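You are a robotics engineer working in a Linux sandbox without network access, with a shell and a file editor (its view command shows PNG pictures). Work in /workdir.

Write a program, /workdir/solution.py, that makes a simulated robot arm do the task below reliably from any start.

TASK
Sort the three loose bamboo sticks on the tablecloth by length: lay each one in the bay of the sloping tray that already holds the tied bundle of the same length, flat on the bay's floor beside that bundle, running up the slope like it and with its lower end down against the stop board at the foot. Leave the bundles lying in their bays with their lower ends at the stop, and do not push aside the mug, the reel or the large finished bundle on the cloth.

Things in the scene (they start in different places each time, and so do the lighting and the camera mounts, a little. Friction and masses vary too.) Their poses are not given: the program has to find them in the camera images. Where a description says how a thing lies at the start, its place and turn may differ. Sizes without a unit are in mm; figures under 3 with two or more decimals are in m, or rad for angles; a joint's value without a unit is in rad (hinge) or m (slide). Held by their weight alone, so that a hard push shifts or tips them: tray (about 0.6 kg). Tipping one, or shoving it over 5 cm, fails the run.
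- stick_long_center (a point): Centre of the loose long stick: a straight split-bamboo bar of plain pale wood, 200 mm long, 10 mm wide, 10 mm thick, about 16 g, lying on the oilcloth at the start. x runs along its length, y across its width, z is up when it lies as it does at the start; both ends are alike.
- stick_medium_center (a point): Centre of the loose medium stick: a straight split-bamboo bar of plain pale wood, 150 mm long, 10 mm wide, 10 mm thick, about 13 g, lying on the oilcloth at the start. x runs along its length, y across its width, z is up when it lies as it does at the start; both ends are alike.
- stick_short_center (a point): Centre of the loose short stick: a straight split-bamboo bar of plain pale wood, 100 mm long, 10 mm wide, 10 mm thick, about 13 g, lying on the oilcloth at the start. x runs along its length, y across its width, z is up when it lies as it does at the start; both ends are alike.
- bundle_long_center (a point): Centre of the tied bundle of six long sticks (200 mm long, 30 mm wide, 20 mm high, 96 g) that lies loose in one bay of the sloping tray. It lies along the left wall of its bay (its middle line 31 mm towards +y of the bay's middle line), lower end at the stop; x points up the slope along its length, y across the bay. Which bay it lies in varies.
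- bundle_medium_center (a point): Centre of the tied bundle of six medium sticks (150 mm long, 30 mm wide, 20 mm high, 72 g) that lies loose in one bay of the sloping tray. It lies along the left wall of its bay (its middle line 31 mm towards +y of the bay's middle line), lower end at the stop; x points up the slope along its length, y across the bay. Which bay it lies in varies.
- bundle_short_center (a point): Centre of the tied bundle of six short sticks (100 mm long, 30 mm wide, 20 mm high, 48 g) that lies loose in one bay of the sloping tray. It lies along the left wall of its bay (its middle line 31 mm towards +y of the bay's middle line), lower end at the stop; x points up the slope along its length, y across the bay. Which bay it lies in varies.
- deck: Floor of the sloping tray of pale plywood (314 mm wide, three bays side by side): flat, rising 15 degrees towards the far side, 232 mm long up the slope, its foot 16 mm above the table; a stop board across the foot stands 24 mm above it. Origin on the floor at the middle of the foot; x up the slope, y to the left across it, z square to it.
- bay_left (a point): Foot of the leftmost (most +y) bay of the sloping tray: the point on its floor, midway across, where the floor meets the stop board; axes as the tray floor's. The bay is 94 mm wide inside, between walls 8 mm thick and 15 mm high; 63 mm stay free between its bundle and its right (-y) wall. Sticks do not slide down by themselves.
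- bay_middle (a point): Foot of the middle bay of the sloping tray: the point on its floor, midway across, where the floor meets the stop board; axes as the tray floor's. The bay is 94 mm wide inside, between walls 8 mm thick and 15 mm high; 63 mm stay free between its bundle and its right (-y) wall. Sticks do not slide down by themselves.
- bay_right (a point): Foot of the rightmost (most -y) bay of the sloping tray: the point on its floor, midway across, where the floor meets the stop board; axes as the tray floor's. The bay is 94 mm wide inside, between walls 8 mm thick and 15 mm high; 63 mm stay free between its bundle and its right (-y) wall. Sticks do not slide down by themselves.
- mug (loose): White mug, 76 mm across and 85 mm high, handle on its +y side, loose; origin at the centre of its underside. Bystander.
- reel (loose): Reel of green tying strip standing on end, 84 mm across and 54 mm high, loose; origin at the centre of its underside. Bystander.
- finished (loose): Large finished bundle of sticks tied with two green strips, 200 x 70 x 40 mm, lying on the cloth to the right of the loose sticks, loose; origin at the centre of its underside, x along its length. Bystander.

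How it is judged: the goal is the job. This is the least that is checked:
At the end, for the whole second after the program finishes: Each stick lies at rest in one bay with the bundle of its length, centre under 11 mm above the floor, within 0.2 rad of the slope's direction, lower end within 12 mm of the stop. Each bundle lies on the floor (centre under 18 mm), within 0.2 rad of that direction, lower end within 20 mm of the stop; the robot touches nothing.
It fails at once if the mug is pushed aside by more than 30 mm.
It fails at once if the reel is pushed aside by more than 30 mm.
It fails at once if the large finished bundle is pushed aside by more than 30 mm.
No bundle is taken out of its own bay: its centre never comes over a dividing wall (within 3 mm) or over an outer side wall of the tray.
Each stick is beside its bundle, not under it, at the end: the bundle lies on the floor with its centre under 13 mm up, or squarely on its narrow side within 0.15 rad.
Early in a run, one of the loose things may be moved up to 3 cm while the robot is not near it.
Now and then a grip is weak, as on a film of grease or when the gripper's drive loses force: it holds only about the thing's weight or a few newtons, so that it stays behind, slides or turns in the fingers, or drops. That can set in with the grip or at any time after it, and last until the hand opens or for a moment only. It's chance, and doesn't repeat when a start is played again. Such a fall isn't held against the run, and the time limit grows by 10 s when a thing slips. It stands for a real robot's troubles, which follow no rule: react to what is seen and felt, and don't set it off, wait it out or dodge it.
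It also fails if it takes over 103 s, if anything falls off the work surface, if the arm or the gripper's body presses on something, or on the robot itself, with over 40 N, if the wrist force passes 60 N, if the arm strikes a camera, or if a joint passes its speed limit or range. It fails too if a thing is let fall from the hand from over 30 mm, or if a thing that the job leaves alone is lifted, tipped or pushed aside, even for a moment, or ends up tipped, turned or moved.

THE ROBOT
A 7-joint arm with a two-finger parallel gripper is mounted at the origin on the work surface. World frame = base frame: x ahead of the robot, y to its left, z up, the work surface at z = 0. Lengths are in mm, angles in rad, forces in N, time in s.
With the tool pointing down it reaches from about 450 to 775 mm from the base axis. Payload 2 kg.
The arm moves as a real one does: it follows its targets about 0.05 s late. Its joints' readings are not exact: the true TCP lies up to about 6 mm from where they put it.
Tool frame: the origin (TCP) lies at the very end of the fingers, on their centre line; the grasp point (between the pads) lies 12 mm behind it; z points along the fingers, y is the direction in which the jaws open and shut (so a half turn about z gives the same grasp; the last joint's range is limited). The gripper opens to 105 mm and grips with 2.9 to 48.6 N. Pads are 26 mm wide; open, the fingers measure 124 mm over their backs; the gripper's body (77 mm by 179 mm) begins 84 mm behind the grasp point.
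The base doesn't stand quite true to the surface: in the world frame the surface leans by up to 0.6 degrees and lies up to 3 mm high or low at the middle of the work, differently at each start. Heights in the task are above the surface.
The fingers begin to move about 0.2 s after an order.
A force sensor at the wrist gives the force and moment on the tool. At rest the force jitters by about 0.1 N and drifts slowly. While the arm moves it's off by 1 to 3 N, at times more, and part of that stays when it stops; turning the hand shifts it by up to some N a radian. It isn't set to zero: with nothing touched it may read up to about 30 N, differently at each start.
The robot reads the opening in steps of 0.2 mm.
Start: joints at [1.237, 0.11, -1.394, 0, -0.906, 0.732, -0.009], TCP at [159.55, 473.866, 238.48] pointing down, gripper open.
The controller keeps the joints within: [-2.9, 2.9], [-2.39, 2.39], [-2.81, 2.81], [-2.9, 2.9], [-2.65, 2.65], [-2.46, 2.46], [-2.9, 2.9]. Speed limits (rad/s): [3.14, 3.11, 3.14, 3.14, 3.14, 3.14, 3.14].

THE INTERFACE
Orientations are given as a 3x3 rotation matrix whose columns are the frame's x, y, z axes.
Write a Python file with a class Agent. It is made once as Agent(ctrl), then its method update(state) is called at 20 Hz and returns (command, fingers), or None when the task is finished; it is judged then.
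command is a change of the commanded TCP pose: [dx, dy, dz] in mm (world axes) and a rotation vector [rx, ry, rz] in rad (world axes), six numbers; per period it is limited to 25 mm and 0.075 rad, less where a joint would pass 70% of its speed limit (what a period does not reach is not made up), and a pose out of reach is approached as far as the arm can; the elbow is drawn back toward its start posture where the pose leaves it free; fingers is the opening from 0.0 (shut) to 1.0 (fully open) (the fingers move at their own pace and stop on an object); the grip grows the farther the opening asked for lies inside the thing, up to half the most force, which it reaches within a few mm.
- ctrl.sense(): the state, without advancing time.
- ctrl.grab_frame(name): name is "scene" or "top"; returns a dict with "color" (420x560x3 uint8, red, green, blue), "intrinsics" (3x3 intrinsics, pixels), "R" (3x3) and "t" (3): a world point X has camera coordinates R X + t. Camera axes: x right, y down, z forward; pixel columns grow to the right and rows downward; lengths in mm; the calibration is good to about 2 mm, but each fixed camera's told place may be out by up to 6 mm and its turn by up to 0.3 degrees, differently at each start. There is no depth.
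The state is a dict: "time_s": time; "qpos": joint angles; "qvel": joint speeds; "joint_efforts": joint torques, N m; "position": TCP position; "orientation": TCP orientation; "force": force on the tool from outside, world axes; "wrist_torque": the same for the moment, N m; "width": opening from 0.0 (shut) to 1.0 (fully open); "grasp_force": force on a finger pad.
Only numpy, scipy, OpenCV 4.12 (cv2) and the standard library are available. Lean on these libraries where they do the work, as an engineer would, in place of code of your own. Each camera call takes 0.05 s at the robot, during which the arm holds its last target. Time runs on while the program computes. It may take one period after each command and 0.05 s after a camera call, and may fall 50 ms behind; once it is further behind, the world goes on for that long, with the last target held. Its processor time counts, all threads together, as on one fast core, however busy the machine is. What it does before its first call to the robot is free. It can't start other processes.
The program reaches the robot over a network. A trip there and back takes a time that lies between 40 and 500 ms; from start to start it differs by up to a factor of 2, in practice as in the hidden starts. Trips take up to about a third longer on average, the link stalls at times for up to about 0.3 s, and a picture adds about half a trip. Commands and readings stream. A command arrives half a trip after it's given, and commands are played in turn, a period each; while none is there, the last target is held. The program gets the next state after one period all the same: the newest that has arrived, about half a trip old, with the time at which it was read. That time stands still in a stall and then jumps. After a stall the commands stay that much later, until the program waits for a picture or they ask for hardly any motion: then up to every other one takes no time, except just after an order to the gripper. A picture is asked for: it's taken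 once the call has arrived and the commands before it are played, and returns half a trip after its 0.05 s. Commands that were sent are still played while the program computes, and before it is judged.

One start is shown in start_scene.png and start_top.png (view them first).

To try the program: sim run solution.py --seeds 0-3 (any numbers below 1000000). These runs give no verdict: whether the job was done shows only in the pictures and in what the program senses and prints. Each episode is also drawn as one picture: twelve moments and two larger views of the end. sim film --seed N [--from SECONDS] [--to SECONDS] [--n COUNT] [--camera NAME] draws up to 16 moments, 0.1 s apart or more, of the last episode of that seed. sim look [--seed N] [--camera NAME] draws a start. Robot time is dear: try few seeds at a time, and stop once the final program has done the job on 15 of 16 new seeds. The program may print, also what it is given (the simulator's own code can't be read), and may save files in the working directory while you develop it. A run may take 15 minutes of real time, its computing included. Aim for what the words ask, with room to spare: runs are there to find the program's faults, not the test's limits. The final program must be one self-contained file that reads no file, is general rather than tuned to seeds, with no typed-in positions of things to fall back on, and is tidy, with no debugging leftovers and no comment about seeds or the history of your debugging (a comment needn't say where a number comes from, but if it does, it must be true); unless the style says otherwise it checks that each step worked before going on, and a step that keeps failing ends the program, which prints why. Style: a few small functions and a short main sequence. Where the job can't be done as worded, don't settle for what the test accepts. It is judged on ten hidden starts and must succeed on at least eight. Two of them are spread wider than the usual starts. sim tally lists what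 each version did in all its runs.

View /workdir/start_scene.png

View /workdir/start_top.png

```bash
cd /workdir; ls -la; sim --help; nproc; python3 -c "import cv2,scipy,numpy;print(cv2.__version__,scipy.__version__,numpy.__version__)"
```

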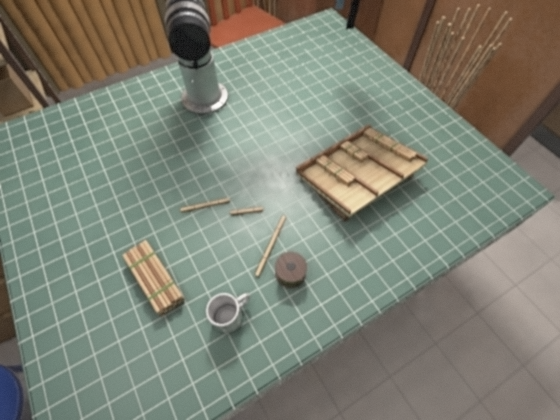

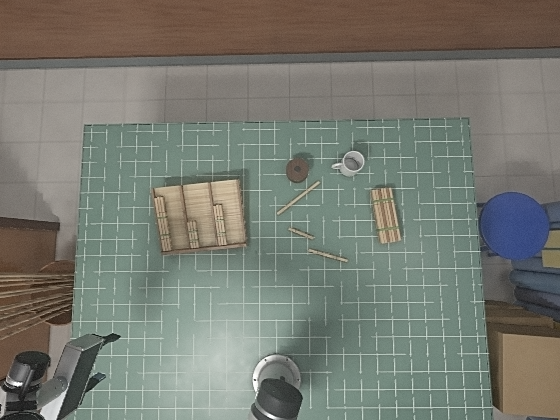

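```text
total 676
drwxr-xr-x  3 agent agent   4096 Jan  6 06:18 .
drwxr-xr-x 23 root  root    4096 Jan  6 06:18 ..
drwxr-xr-x  2 agent agent   4096 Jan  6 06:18 pics
-rw-r--r--  1 agent agent 338392 Jan  1  1970 start_scene.png
-rw-r--r--  1 agent agent 336455 Jan  1  1970 start_top.png
usage: sim [-h] {run,look,film,tally} ...

positional arguments:
  {run,look,film,tally}

options:
  -h, --help            show this help message and exit
4
4.12.0 1.16.1 2.3.5
```

```bash
cd /workdir; sim run --help; sim look --help; sim film --help; ls pics; sim look --seed 1; sim look --seed 2 --camera top; ls pics
```

```text
usage: sim run [-h] [--seeds SEEDS] [--film] program

positional arguments:
  program

options:
  -h, --help     show this help message and exit
  --seeds SEEDS
  --film
usage: sim look [-h] [--seed SEED] [--camera CAMERA]

options:
  -h, --help       show this help message and exit
  --seed SEED
  --camera CAMERA
usage: sim film [-h] [--seed SEED] [--from START] [--to STOP] [--n N]
                [--camera CAMERA]

options:
  -h, --help       show this help message and exit
  --seed SEED
  --from START
  --to STOP
  --n N
  --camera CAMERA
picture: /workdir/pics/look_1.png
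picture: /workdir/pics/look_2.png
look_1.png
look_2.png
```

View /workdir/pics/look_1.png

View /workdir/pics/look_2.png

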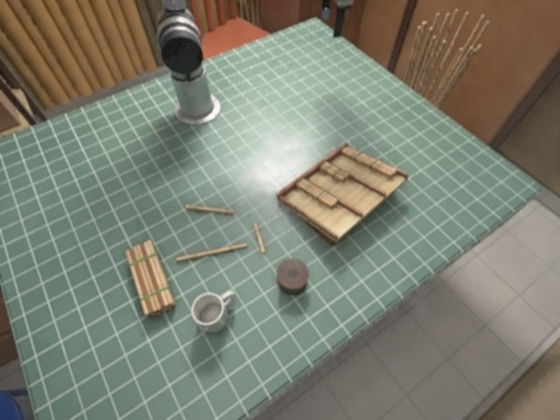

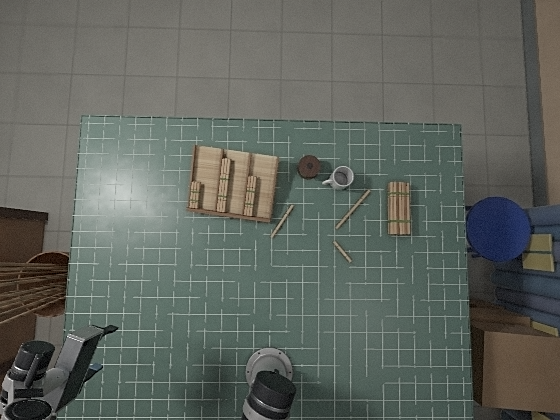

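```bash
cd /workdir; mkdir -p data; cat > cap.py <<'E'
import numpy as np, pickle, time, glob
class Agent:
    def __init__(s, ctrl):
        s.c=ctrl
    def update(s, st):
        fr={n:[s.c.grab_frame(n) for _ in range(2)] for n in('top','scene')}
        print(st, s.c.sense()['time_s'])
        for n in fr: print({k:v for k,v in fr[n][0].items() if k!='color'})
        h=int(fr['top'][0]['t'][0]*1000)
        pickle.dump((st,fr),open('/workdir/data/c_%d_%d.pkl'%(time.time_ns(),h),'wb'))
        return None
E
time sim run cap.py --seeds 0-11 | cut -c1-400 | head -90; ls data pics
```

```text
seed 0: ran (2.13 s)
  peaks (forces smoothed over 0.04 s; joint_speed as a share of its limit): {'wrist_N': 0.01, 'joint_speed': 0.0}
  printed:
    {'time_s': 0.0, 'qpos': array([ 1.23707251e+00,  1.10655126e-01, -1.39450480e+00,  8.72050772e-05,
           -9.06099798e-01,  7.31624229e-01, -8.84593491e-03]), 'qvel': array([-2.10104203e-03, -1.01766120e-03, -1.76406116e-03,  8.23799170e-05,
            5.54711357e-04,  3.00238069e-03,  4.90699047e-04]), 'joint_efforts': array([-6.65297881e-02, -3.10273642e+01,  1.76160871e+01, -5.52745305e-01,
            1.44174143e+00,  7.82342897e-03,  3.51925549e-02]), 'position': array([159.45110106, 473.64915734, 237.90000443]), 'orientation': array([[-3.19187255e-01, -9.47691533e-01, -5.05193584e-04],
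           [-9.47690789e-01,  3.19187639e-01, -1.19156004e-03],
           [ 1.29048291e-03,  9.84365291e-05, -9.99999162e-01]]), 'force': array([  6.15266462,  12.02451509, -20.15376246]), 'wrist_torque': array([ 0.51921536, -0.05250114,  0.12385343]), 'grasp_force': 0.0, 'width': 1.0001711351968054} 0.7667
    {'intrinsics': array([[318.44010584,   0.        , 283.66257637],
           [  0.        , 318.44010584, 208.47946565],
           [  0.        ,   0.        ,   1.        ]]), 'R': array([[-0.00734486, -0.99996687, -0.00350947],
           [-0.99522698,  0.00765148, -0.09728677],
           [ 0.0973104 ,  0.00277816, -0.9952502 ]]), 't': array([ -40.50166661,  599.9006936 , 1147.07289488])}
    {'intrinsics': array([[338.45143828,   0.        , 279.51994942],
           [  0.        , 338.45143828, 212.83281959],
           [  0.        ,   0.        ,   1.        ]]), 'R': array([[ 0.52412998,  0.85160853,  0.00711846],
           [ 0.73989392, -0.45120342, -0.4989714 ],
           [-0.42171643,  0.26679278, -0.86658922]]), 't': array([-279.83152399, -415.46668775, 1294.13537058])}
seed 1: ran (2.12 s)
  peaks (forces smoothed over 0.04 s; joint_speed as a share of its limit): {'wrist_N': 0.02, 'joint_speed': 0.0}
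  printed:
    {'time_s': 0.0, 'qpos': array([ 1.23711200e+00,  1.10682491e-01, -1.39455260e+00,  5.56902665e-05,
           -9.06094157e-01,  7.31720110e-01, -8.91428183e-03]), 'qvel': array([-0.001702  , -0.00011424,  0.00196415,  0.002118  ,  0.00116028,
            0.00092243,  0.00079229]), 'joint_efforts': array([-2.14955349e-01, -2.11659267e+01,  1.76537183e+01, -5.27571115e-01,
            1.50542257e+00,  6.52767793e-03,  3.46607727e-02]), 'position': array([159.42892459, 473.60547454, 237.86502282]), 'orientation': array([[-3.19086982e-01, -9.47725286e-01, -5.29610025e-04],
           [-9.47724315e-01,  3.19087414e-01, -1.35815810e-03],
           [ 1.45615267e-03,  6.85537304e-05, -9.99998937e-01]]), 'force': array([  1.84565401, -11.32137004,  -5.19309022]), 'wrist_torque': array([ 0.01982315, -0.07309387,  0.13800992]), 'grasp_force': 0.0, 'width': 1.0001711351968054} 0.775
    {'intrinsics': array([[318.44010584,   0.        , 283.66257637],
           [  0.        , 318.44010584, 208.47946565],
           [  0.        ,   0.        ,   1.        ]]), 'R': array([[-2.01085084e-02, -9.99795486e-01, -2.15266193e-03],
           [-9.94911178e-01,  2.02227953e-02, -9.87055544e-02],
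           [ 9.87289006e-02,  1.56885947e-04, -9.95114355e-01]]), 't': array([ -18.12567909,  596.01650992, 1166.01222007])}
    {'intrinsics': array([[338.45143828,   0.        , 279.51994942],
           [  0.        , 338.45143828, 212.83281959],
           [  0.        ,   0.        ,   1.        ]]), 'R': array([[ 0.56170666,  0.82733556,  0.00122125],
           [ 0.70167641, -0.47560922, -0.53051492],
           [-0.43833302,  0.29885069, -0.84767472]]), 't': array([-311.53932484, -392.79874132, 1275.48583977])}
seed 2: ran (2.45 s)
  peaks (forces smoothed over 0.04 s; joint_speed as a share of its limit): {'wrist_N': 0.07, 'joint_speed': 0.0}
  printed:
    {'time_s': 0.0, 'qpos': array([ 1.23715238e+00,  1.10690029e-01, -1.39452844e+00,  8.35179529e-05,
           -9.06127085e-01,  7.31742760e-01, -8.89124951e-03]), 'qvel': array([ 0.00116254,  0.00076624,  0.00098793, -0.00178773,  0.00126361,
            0.0008238 ,  0.00025436]), 'joint_efforts': array([-2.95025626e-02, -3.11029998e+01,  2.04864188e+01, -5.48187154e-01,
            1.44560951e+00,  1.40553907e-02, -6.11282485e-03]), 'position': array([159.39500027, 473.60450168, 237.8697097 ]), 'orientation': array([[-3.19068746e-01, -9.47731403e-01, -5.68545928e-04],
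           [-9.47730394e-01,  3.19069238e-01, -1.38589258e-03],
           [ 1.49485944e-03,  9.66332473e-05, -9.99998878e-01]]), 'force': array([ -0.45823886,  -4.43085565, -17.25763723]), 'wrist_torque': array([-0.07155831, -0.2368083 ,  0.06043973]), 'grasp_force': 0.0, 'width': 1.0001711351968054} 1.0833
    {'intrinsics': array([[318.44010584,   0.        , 283.66257637],
           [  0.        , 318.44010584, 208.47946565],
           [  0.        ,   0.        ,   1.        ]]), 'R': array([[ 0.0145209 , -0.99970768,  0.01933149],
           [-0.99444887, -0.01645416, -0.10392642],
           [ 0.10421412, -0.01771507, -0.9943971 ]]), 't': array([ -53.11330152,  600.75612648, 1165.96837601])}
    {'intrinsics': array([[338.45143828,   0.        , 279.51994942],
           [  0.        , 338.45143828, 212.83281959],
           [  0.        ,   0.        ,   1.        ]]), 'R': array([[ 0.50973894,  0.86032414, -0.00293196],
           [ 0.74561665, -0.44347024, -0.49738311],
           [-0.42921093,  0.25134942, -0.86752605]]), 't': array([-266.98517933, -439.68854934, 1289.47200358])}
seed 3: ran (2.33 s)
  peaks (forces smoothed over 0.04 s; joint_speed as a share of its limit): {'wrist_N': 0.03, 'joint_speed': 0.0}
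  printed:
    {'time_s': 0.0, 'qpos': array([ 1.23711232e+00,  1.10687138e-01, -1.39456512e+00,  7.49270154e-05,
           -9.06043143e-01,  7.31697194e-01, -8.88026863e-03]), 'qvel': array([ 1.78565469e-04,  1.24709471e-03, -6.93549044e-05, -1.29808308e-03,
            3.47759531e-04, -5.50498498e-04, -1.16393594e-04]), 'joint_efforts': array([  0.19978335, -21.44374083,  17.59416237,  -0.55031153,
             1.4485366 ,   0.03399203,   0.04247453]), 'position': array([159.42891982, 473.63033329, 237.86061458]), 'orientation': array([[-3.19117726e-01, -9.47714935e-01, -5.29153996e-04],
           [-9.47714049e-01,  3.19118152e-01, -1.29824119e-03],
           [ 1.39922521e-03,  8.71948992e-05, -9.99999017e-01]]), 'force': array([ 5.63248063, -0.10530705,  0.36455039]), 'wrist_torque': array([-0.0080036 , -0.0758926 ,  0.03220407]), 'grasp_force': 0.0, 'width': 1.0001711351968054} 0.9583
    {'intrinsics': array([[318.44010584,   0.        , 283.66257637],
           [  0.        , 318.44010584, 208.47946565],
           [  0.        ,   0.        ,   1.        ]]), 'R': array([[ 0.02347173, -0.99966331, -0.01106096],
           [-0.99634821, -0.0224825 , -0.0823698 ],
           [ 0.08209339,  0.01295393, -0.99654045]]), 't': array([ -32.13062177,  577.78602333, 1177.95868842])}
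    {'intrinsics': array([[338.45143828,   0.        , 279.51994942],
           [  0.        , 338.45143828, 212.83281959],
           [  0.        ,   0.        ,   1.        ]]), 'R': array([[ 0.5226454 ,  0.85254128,  0.00389197],
           [ 0.74212479, -0.45269876, -0.49428192],
           [-0.41963386,  0.2612225 , -0.86929295]]), 't': array([-274.20619724, -438.92345402, 1287.29068341])}
seed 4: ran (2.13 s)
  peaks (forces smoothed over 0.04 s; joint_speed as a share of its limit): {'wrist_N': 0.02, 'joint_speed': 0.0}
  printed:
    {'time_s': 0.0, 'qpos': array([ 1.23711848e+00,  1.10679205e-01, -1.39453817e+00,  1.09647758e-04,
           -9.06087136e-01,  7.31699462e-01, -8.95584677e-03]), 'qvel': array([-0.00064752, -0.00074729, -0.00069213,  0.00037233,  0.0007882 ,
           -0.00047589, -0.00014119]), 'joint_efforts': array([-1.50694775e-01, -3.06942318e+01,  2.05188240e+01, -5.56782136e-01,
            1.46489948e+00,  4.40228902e-02, -1.52769465e-02]), 'position': array([159.40971132, 473.628335  , 237.87342477]), 'orientation': array([[-3.19038049e-01, -9.47741739e-01, -5.65602969e-04],
           [-9.47740858e-01,  3.19038527e-01, -1.29764456e-03],
           [ 1.41028105e-03,  1.22047053e-04, -9.99998998e-01]]), 'force': array([-13.9242336 ,  -1.08940084,  -4.25509367]), 'wrist_torque': array([-0.06355974,  0.39820143,  0.17258115]), 'grasp_force': 0.0, 'width': 1.0001711351968054} 0.7667
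    {'intrinsics': array([[318.44010584,   0.        , 283.66257637],
           [  0.        , 318.44010584, 208.47946565],
           [  0.        ,   0.        ,   1.        ]]), 'R': array([[ 0.01191947, -0.99984567, -0.01290556],
           [-0.99449108, -0.01050947, -0.1042931 ],
           [ 0.10414138,  0.01407759, -0.99446287]]), 't': array([ -31.81896355,  600.38743052, 1169.6255799 ])}
data:
c_1799216383880626829_-18125.pkl
c_1799216384497904908_-53113.pkl
c_1799216386457325051_-40501.pkl
c_1799216386632089954_-32130.pkl
c_1799216390484649186_-31818.pkl
c_1799216391643994574_-32410.pkl
c_1799216394503895966_-54903.pkl
c_1799216394516005689_-38006.pkl
c_1799216396898355105_-66523.pkl
c_1799216397388252911_-21191.pkl

pics:
look_1.png
look_2.png

real	0m23.258s
user	0m0.072s
sys	0m0.021s
```

```bash
cd /workdir; sim tally; cat > dev.py <<'E'
import numpy as np, pickle, glob, cv2
def load(): return [pickle.load(open(f,'rb')) for f in sorted(glob.glob('/workdir/data/c_*.pkl'))]
def ortho(fr,z,x0=250,x1=950,y0=-550,y1=650,s=1.0,img=None):
    X,Y=np.meshgrid(np.arange(x1,x0,-s),np.arange(y1,y0,-s),indexing='ij')
    P=np.stack([X,Y,np.full_like(X,z)],-1)@fr['R'].T+fr['t']; p=P@fr['intrinsics'].T
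    return cv2.remap(fr['color'] if img is None else img,(p[...,0]/p[...,2]).astype('f4'),(p[...,1]/p[...,2]).astype('f4'),cv2.INTER_CUBIC)
def save(n,im): cv2.imwrite('/workdir/pics/'+n+'.png',im[...,::-1] if im.ndim==3 else im)
E
python3 -c "
from dev import *
D=load()
for k in (0,1):
  save('o%d'%k,np.vstack([np.hstack([ortho(d[1][n][0],5,s=1.4) for n in ('top','scene')]) for d in D[k*5:k*5+4]]))
d=D[0]
save('z',np.vstack([ortho(d[1][n][0],5,350,900,-450,550,s=0.7) for n in ('top','scene')]))
for d in D:
  print([ (-d[1][n][0]['R'].T@d[1][n][0]['t']).round() for n in ('top','scene')], [np.std(d[1][n][0]['color'].astype(float)-d[1][n][1]['color']).round(1) for n in ('top','scene')])
"
```

View /workdir/pics/o0.png

View /workdir/pics/o1.png

View /workdir/pics/z.png

```text
version 1, cap.py: 12 runs, on seeds 0-11; peak wrist force 0 N, highest fall 0 mm, largest shift of a thing to be left alone 0 mm
The program as it stands hasn't run.
[array([ 477.,  -30., 1219.]), array([1010., -310.,  873.])] [np.float64(3.4), np.float64(2.1)]
[array([ 477.,  -23., 1223.]), array([1017., -289.,  899.])] [np.float64(4.1), np.float64(2.2)]
[array([ 485.,  -48., 1200.]), array([1000., -294.,  916.])] [np.float64(3.5), np.float64(2.2)]
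[array([ 480.,  -34., 1221.]), array([1009., -301.,  903.])] [np.float64(3.8), np.float64(2.1)]
[array([ 476.,  -42., 1225.]), array([1021., -272.,  903.])] [np.float64(3.6), np.float64(2.1)]
[array([ 478.,  -30., 1209.]), array([1006., -309.,  898.])] [np.float64(4.1), np.float64(2.2)]
[array([ 513.,  -47., 1215.]), array([1008., -297.,  907.])] [np.float64(3.7), np.float64(2.1)]
[array([ 459.,  -50., 1203.]), array([ 990., -314.,  877.])] [np.float64(3.6), np.float64(2.1)]
[array([ 504.,  -22., 1214.]), array([1036., -289.,  874.])] [np.float64(4.2), np.float64(2.2)]
[array([ 486.,  -27., 1223.]), array([1013., -279.,  885.])] [np.float64(3.7), np.float64(2.1)]
[array([ 470.,  -35., 1226.]), array([ 991., -270.,  900.])] [np.float64(3.6), np.float64(2.1)]
[array([ 513.,  -45., 1231.]), array([1009., -288.,  897.])] [np.float64(3.9), np.float64(2.1)]
```

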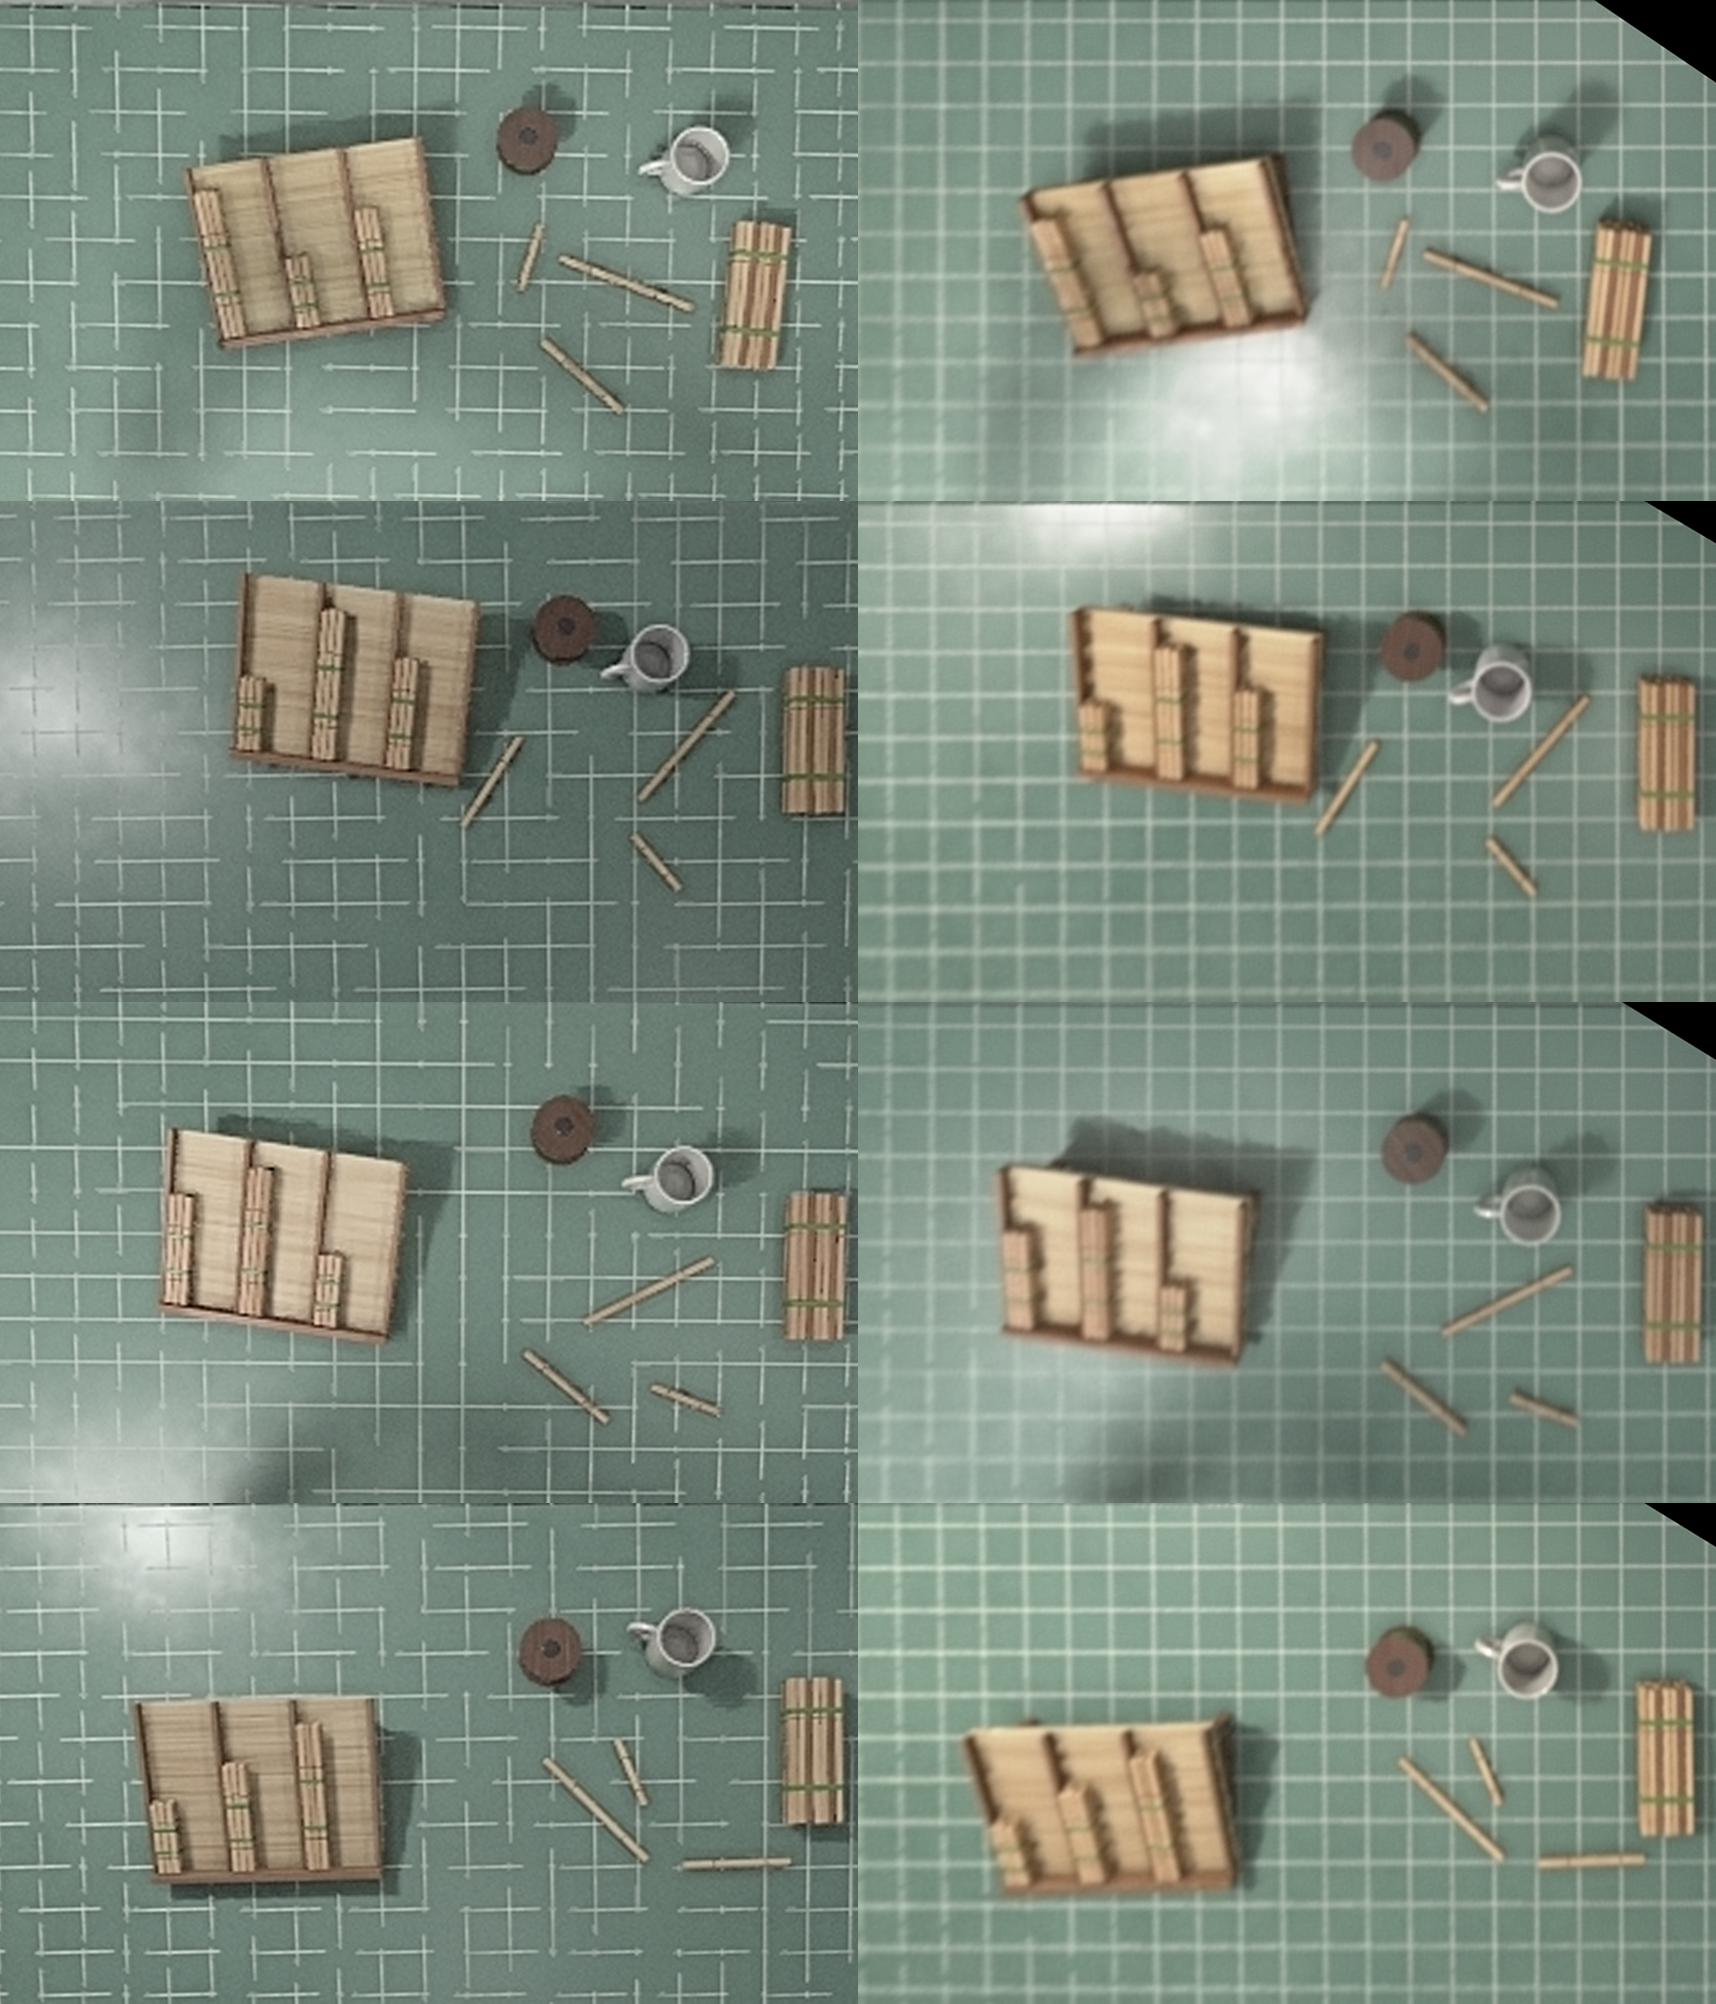

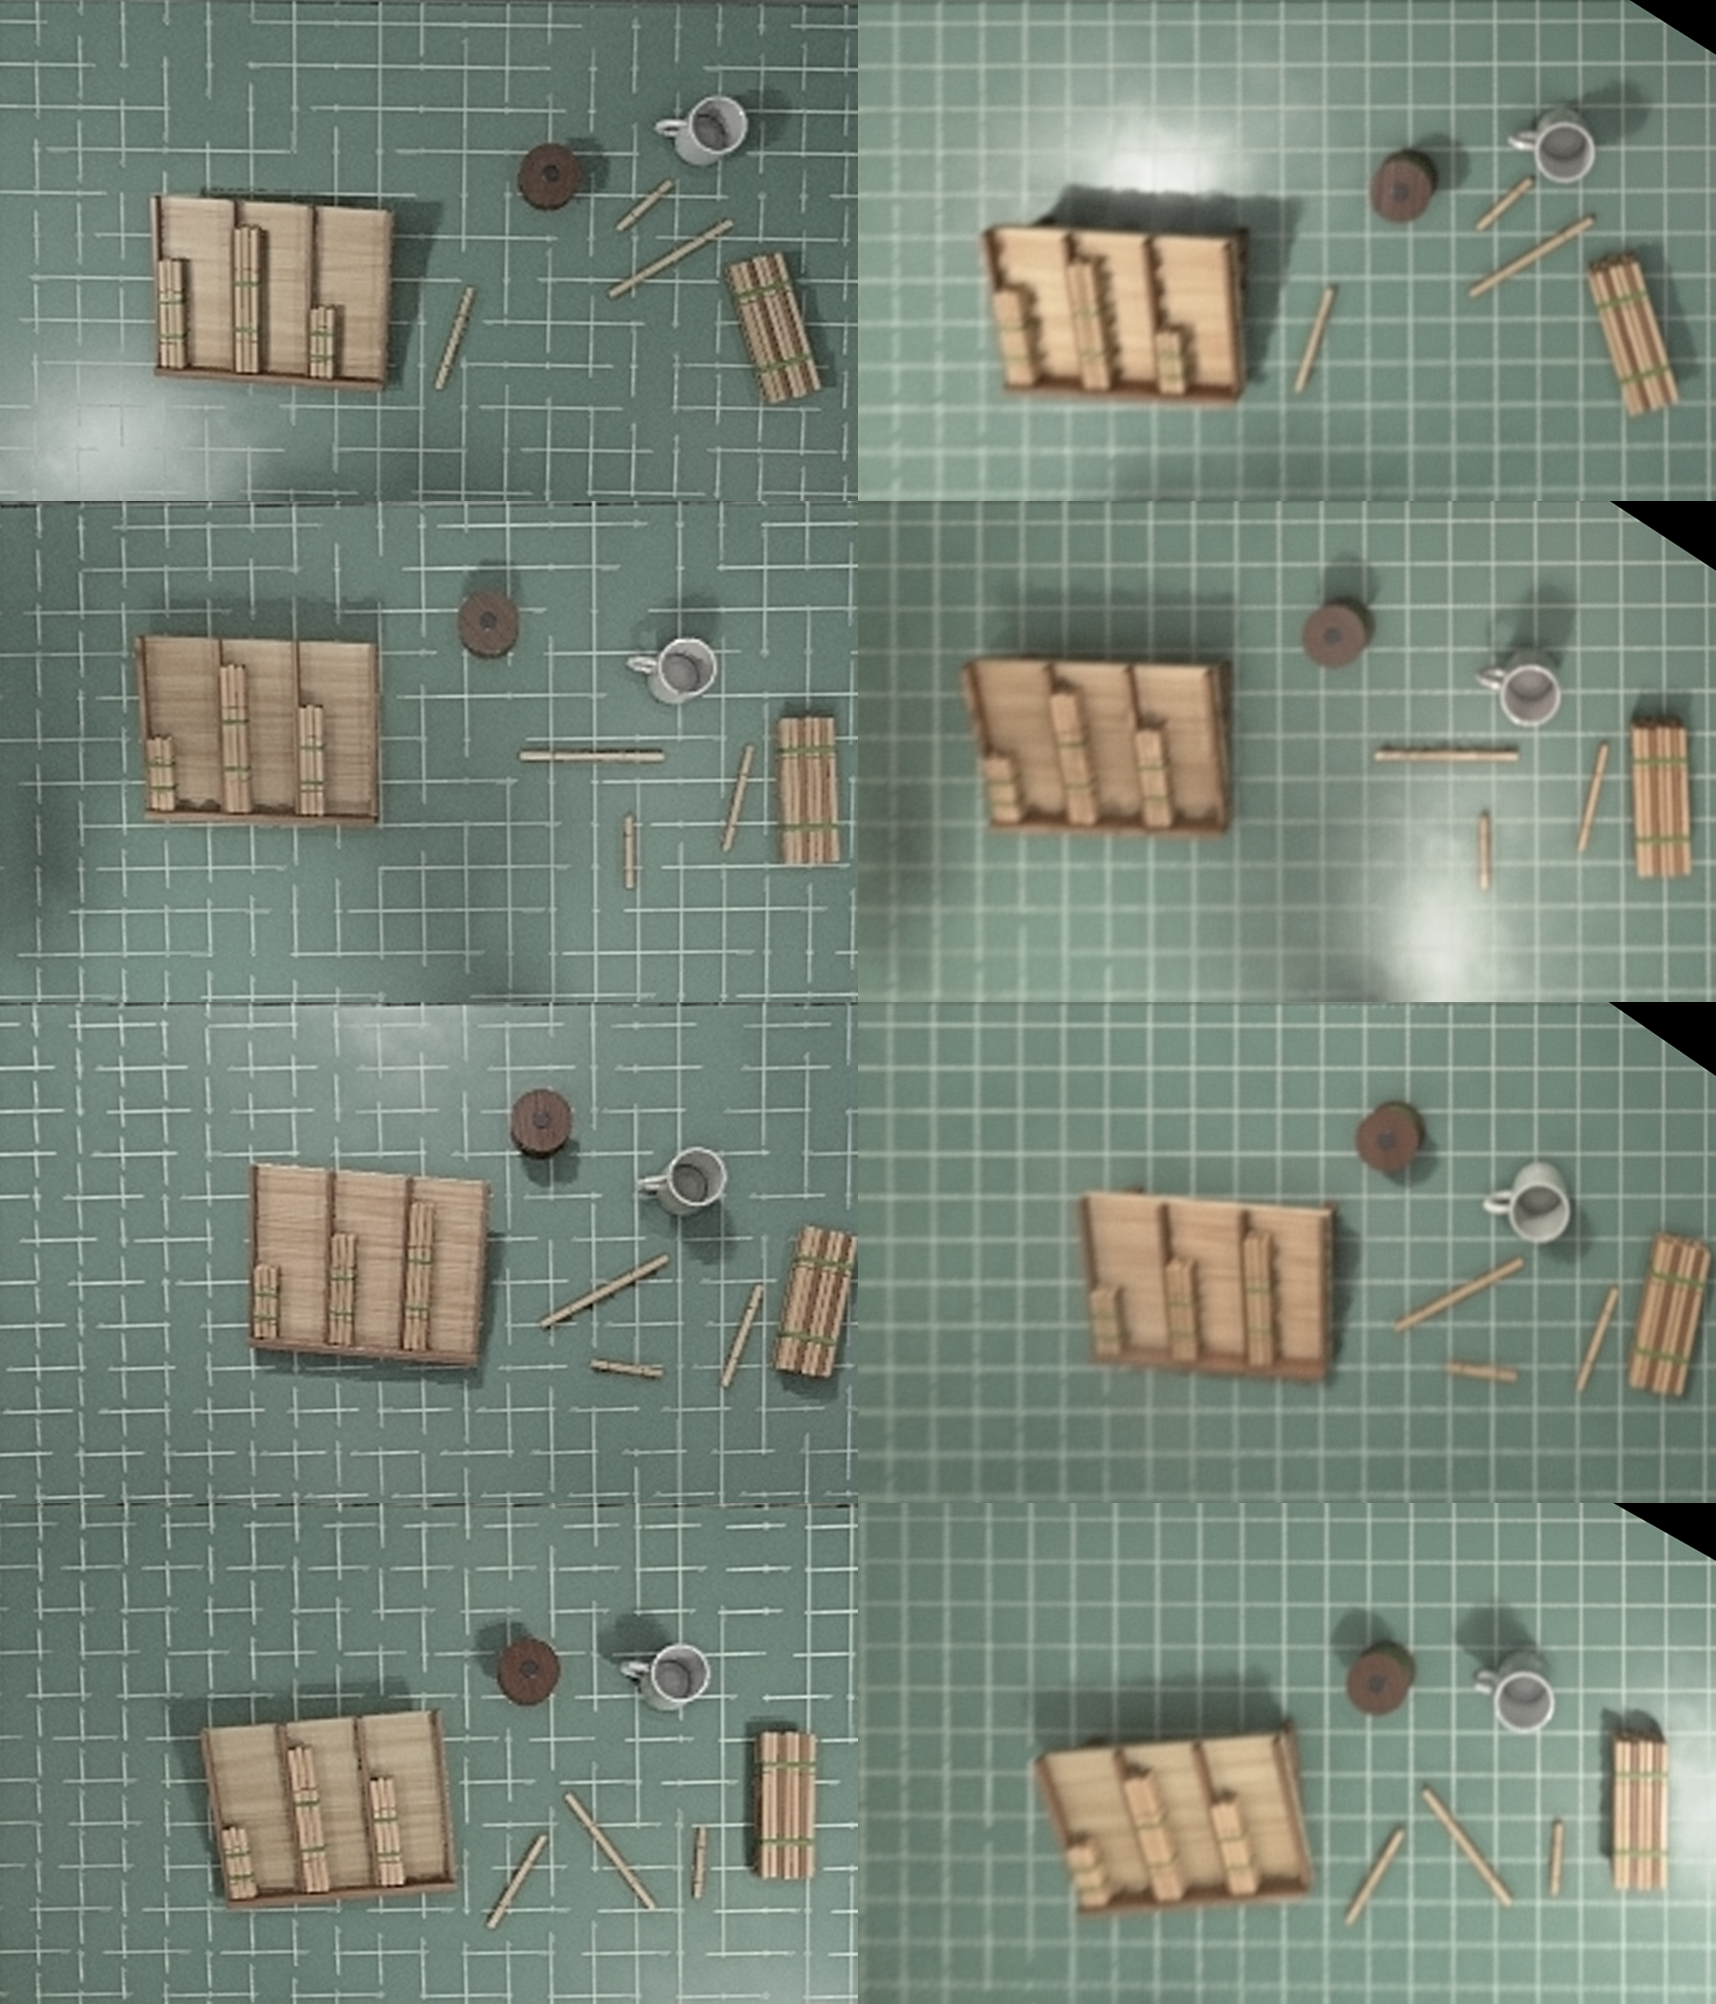

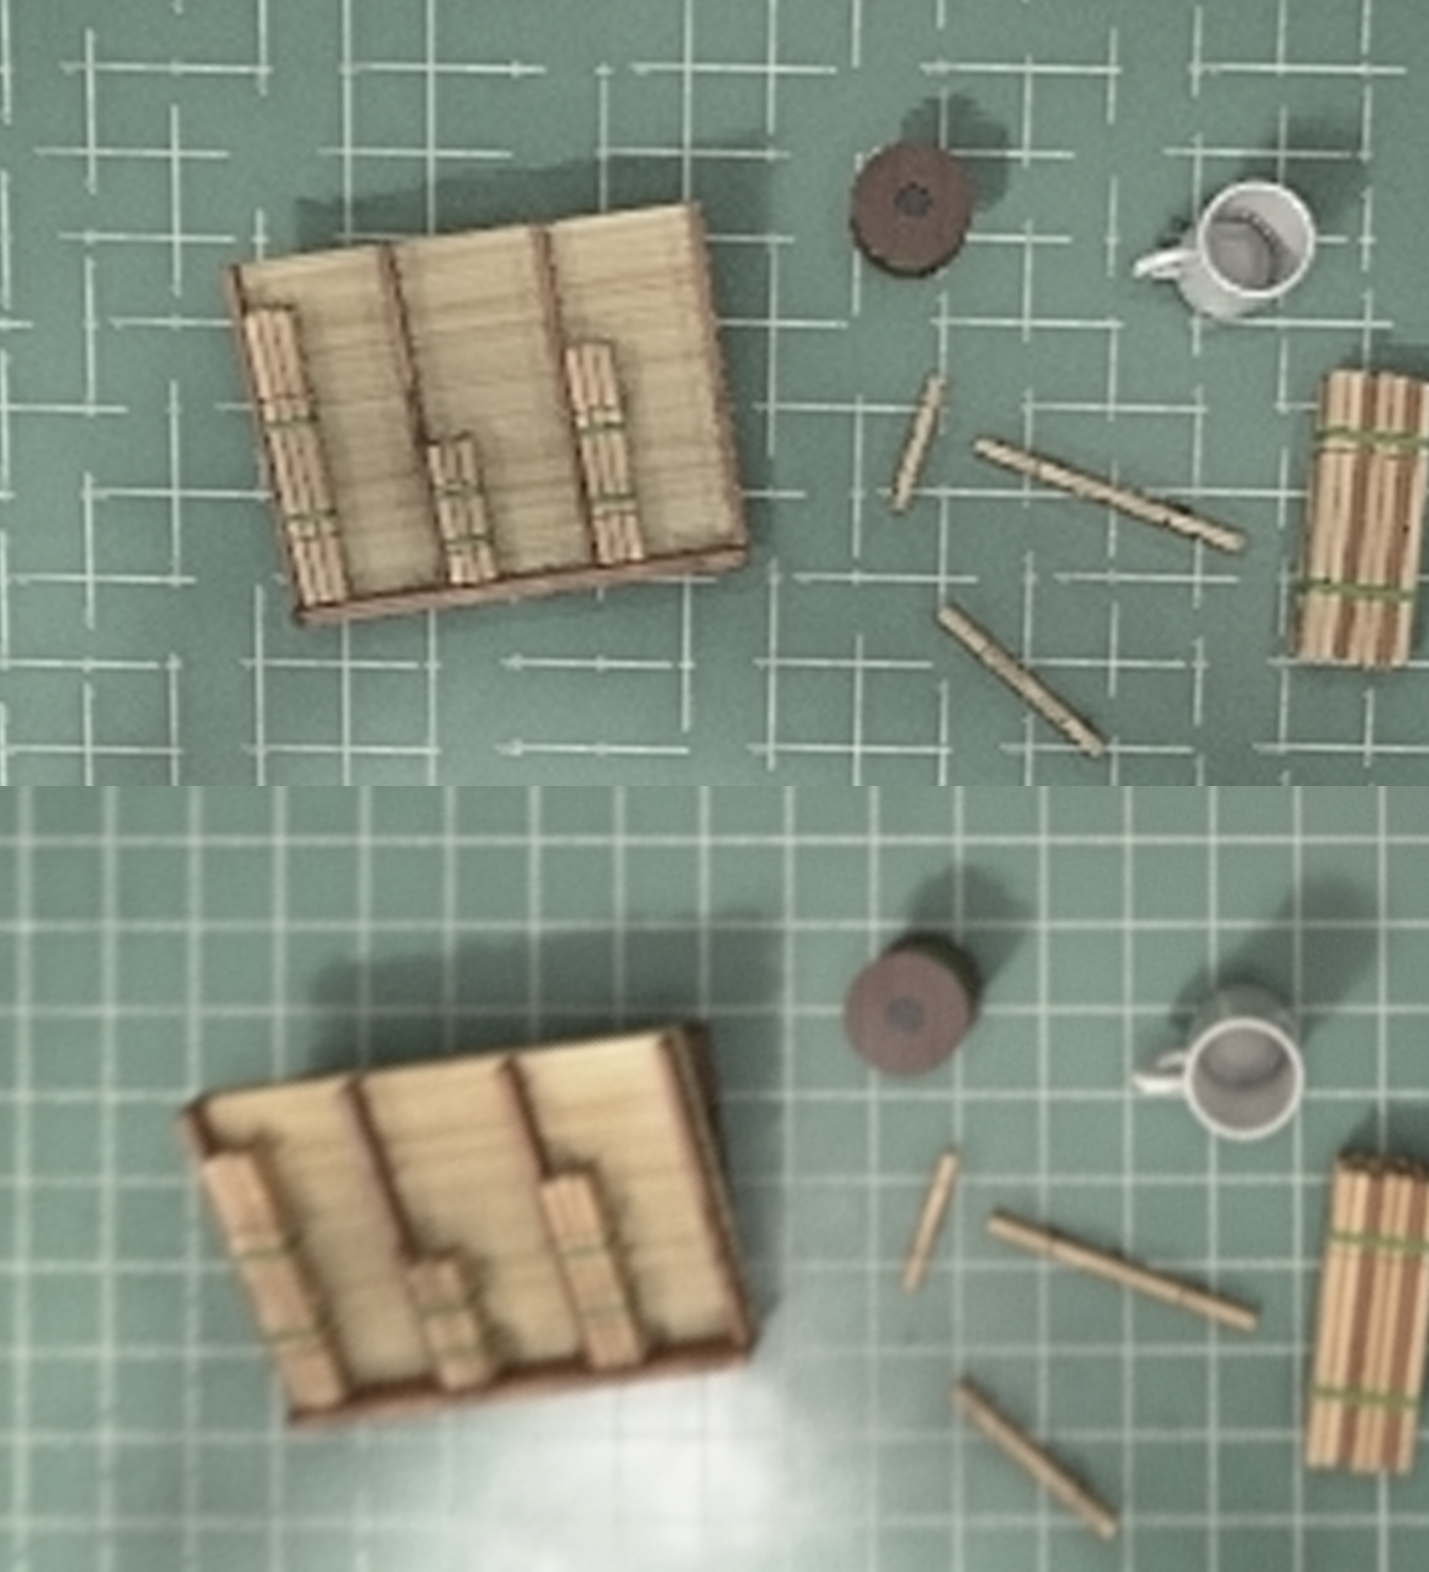

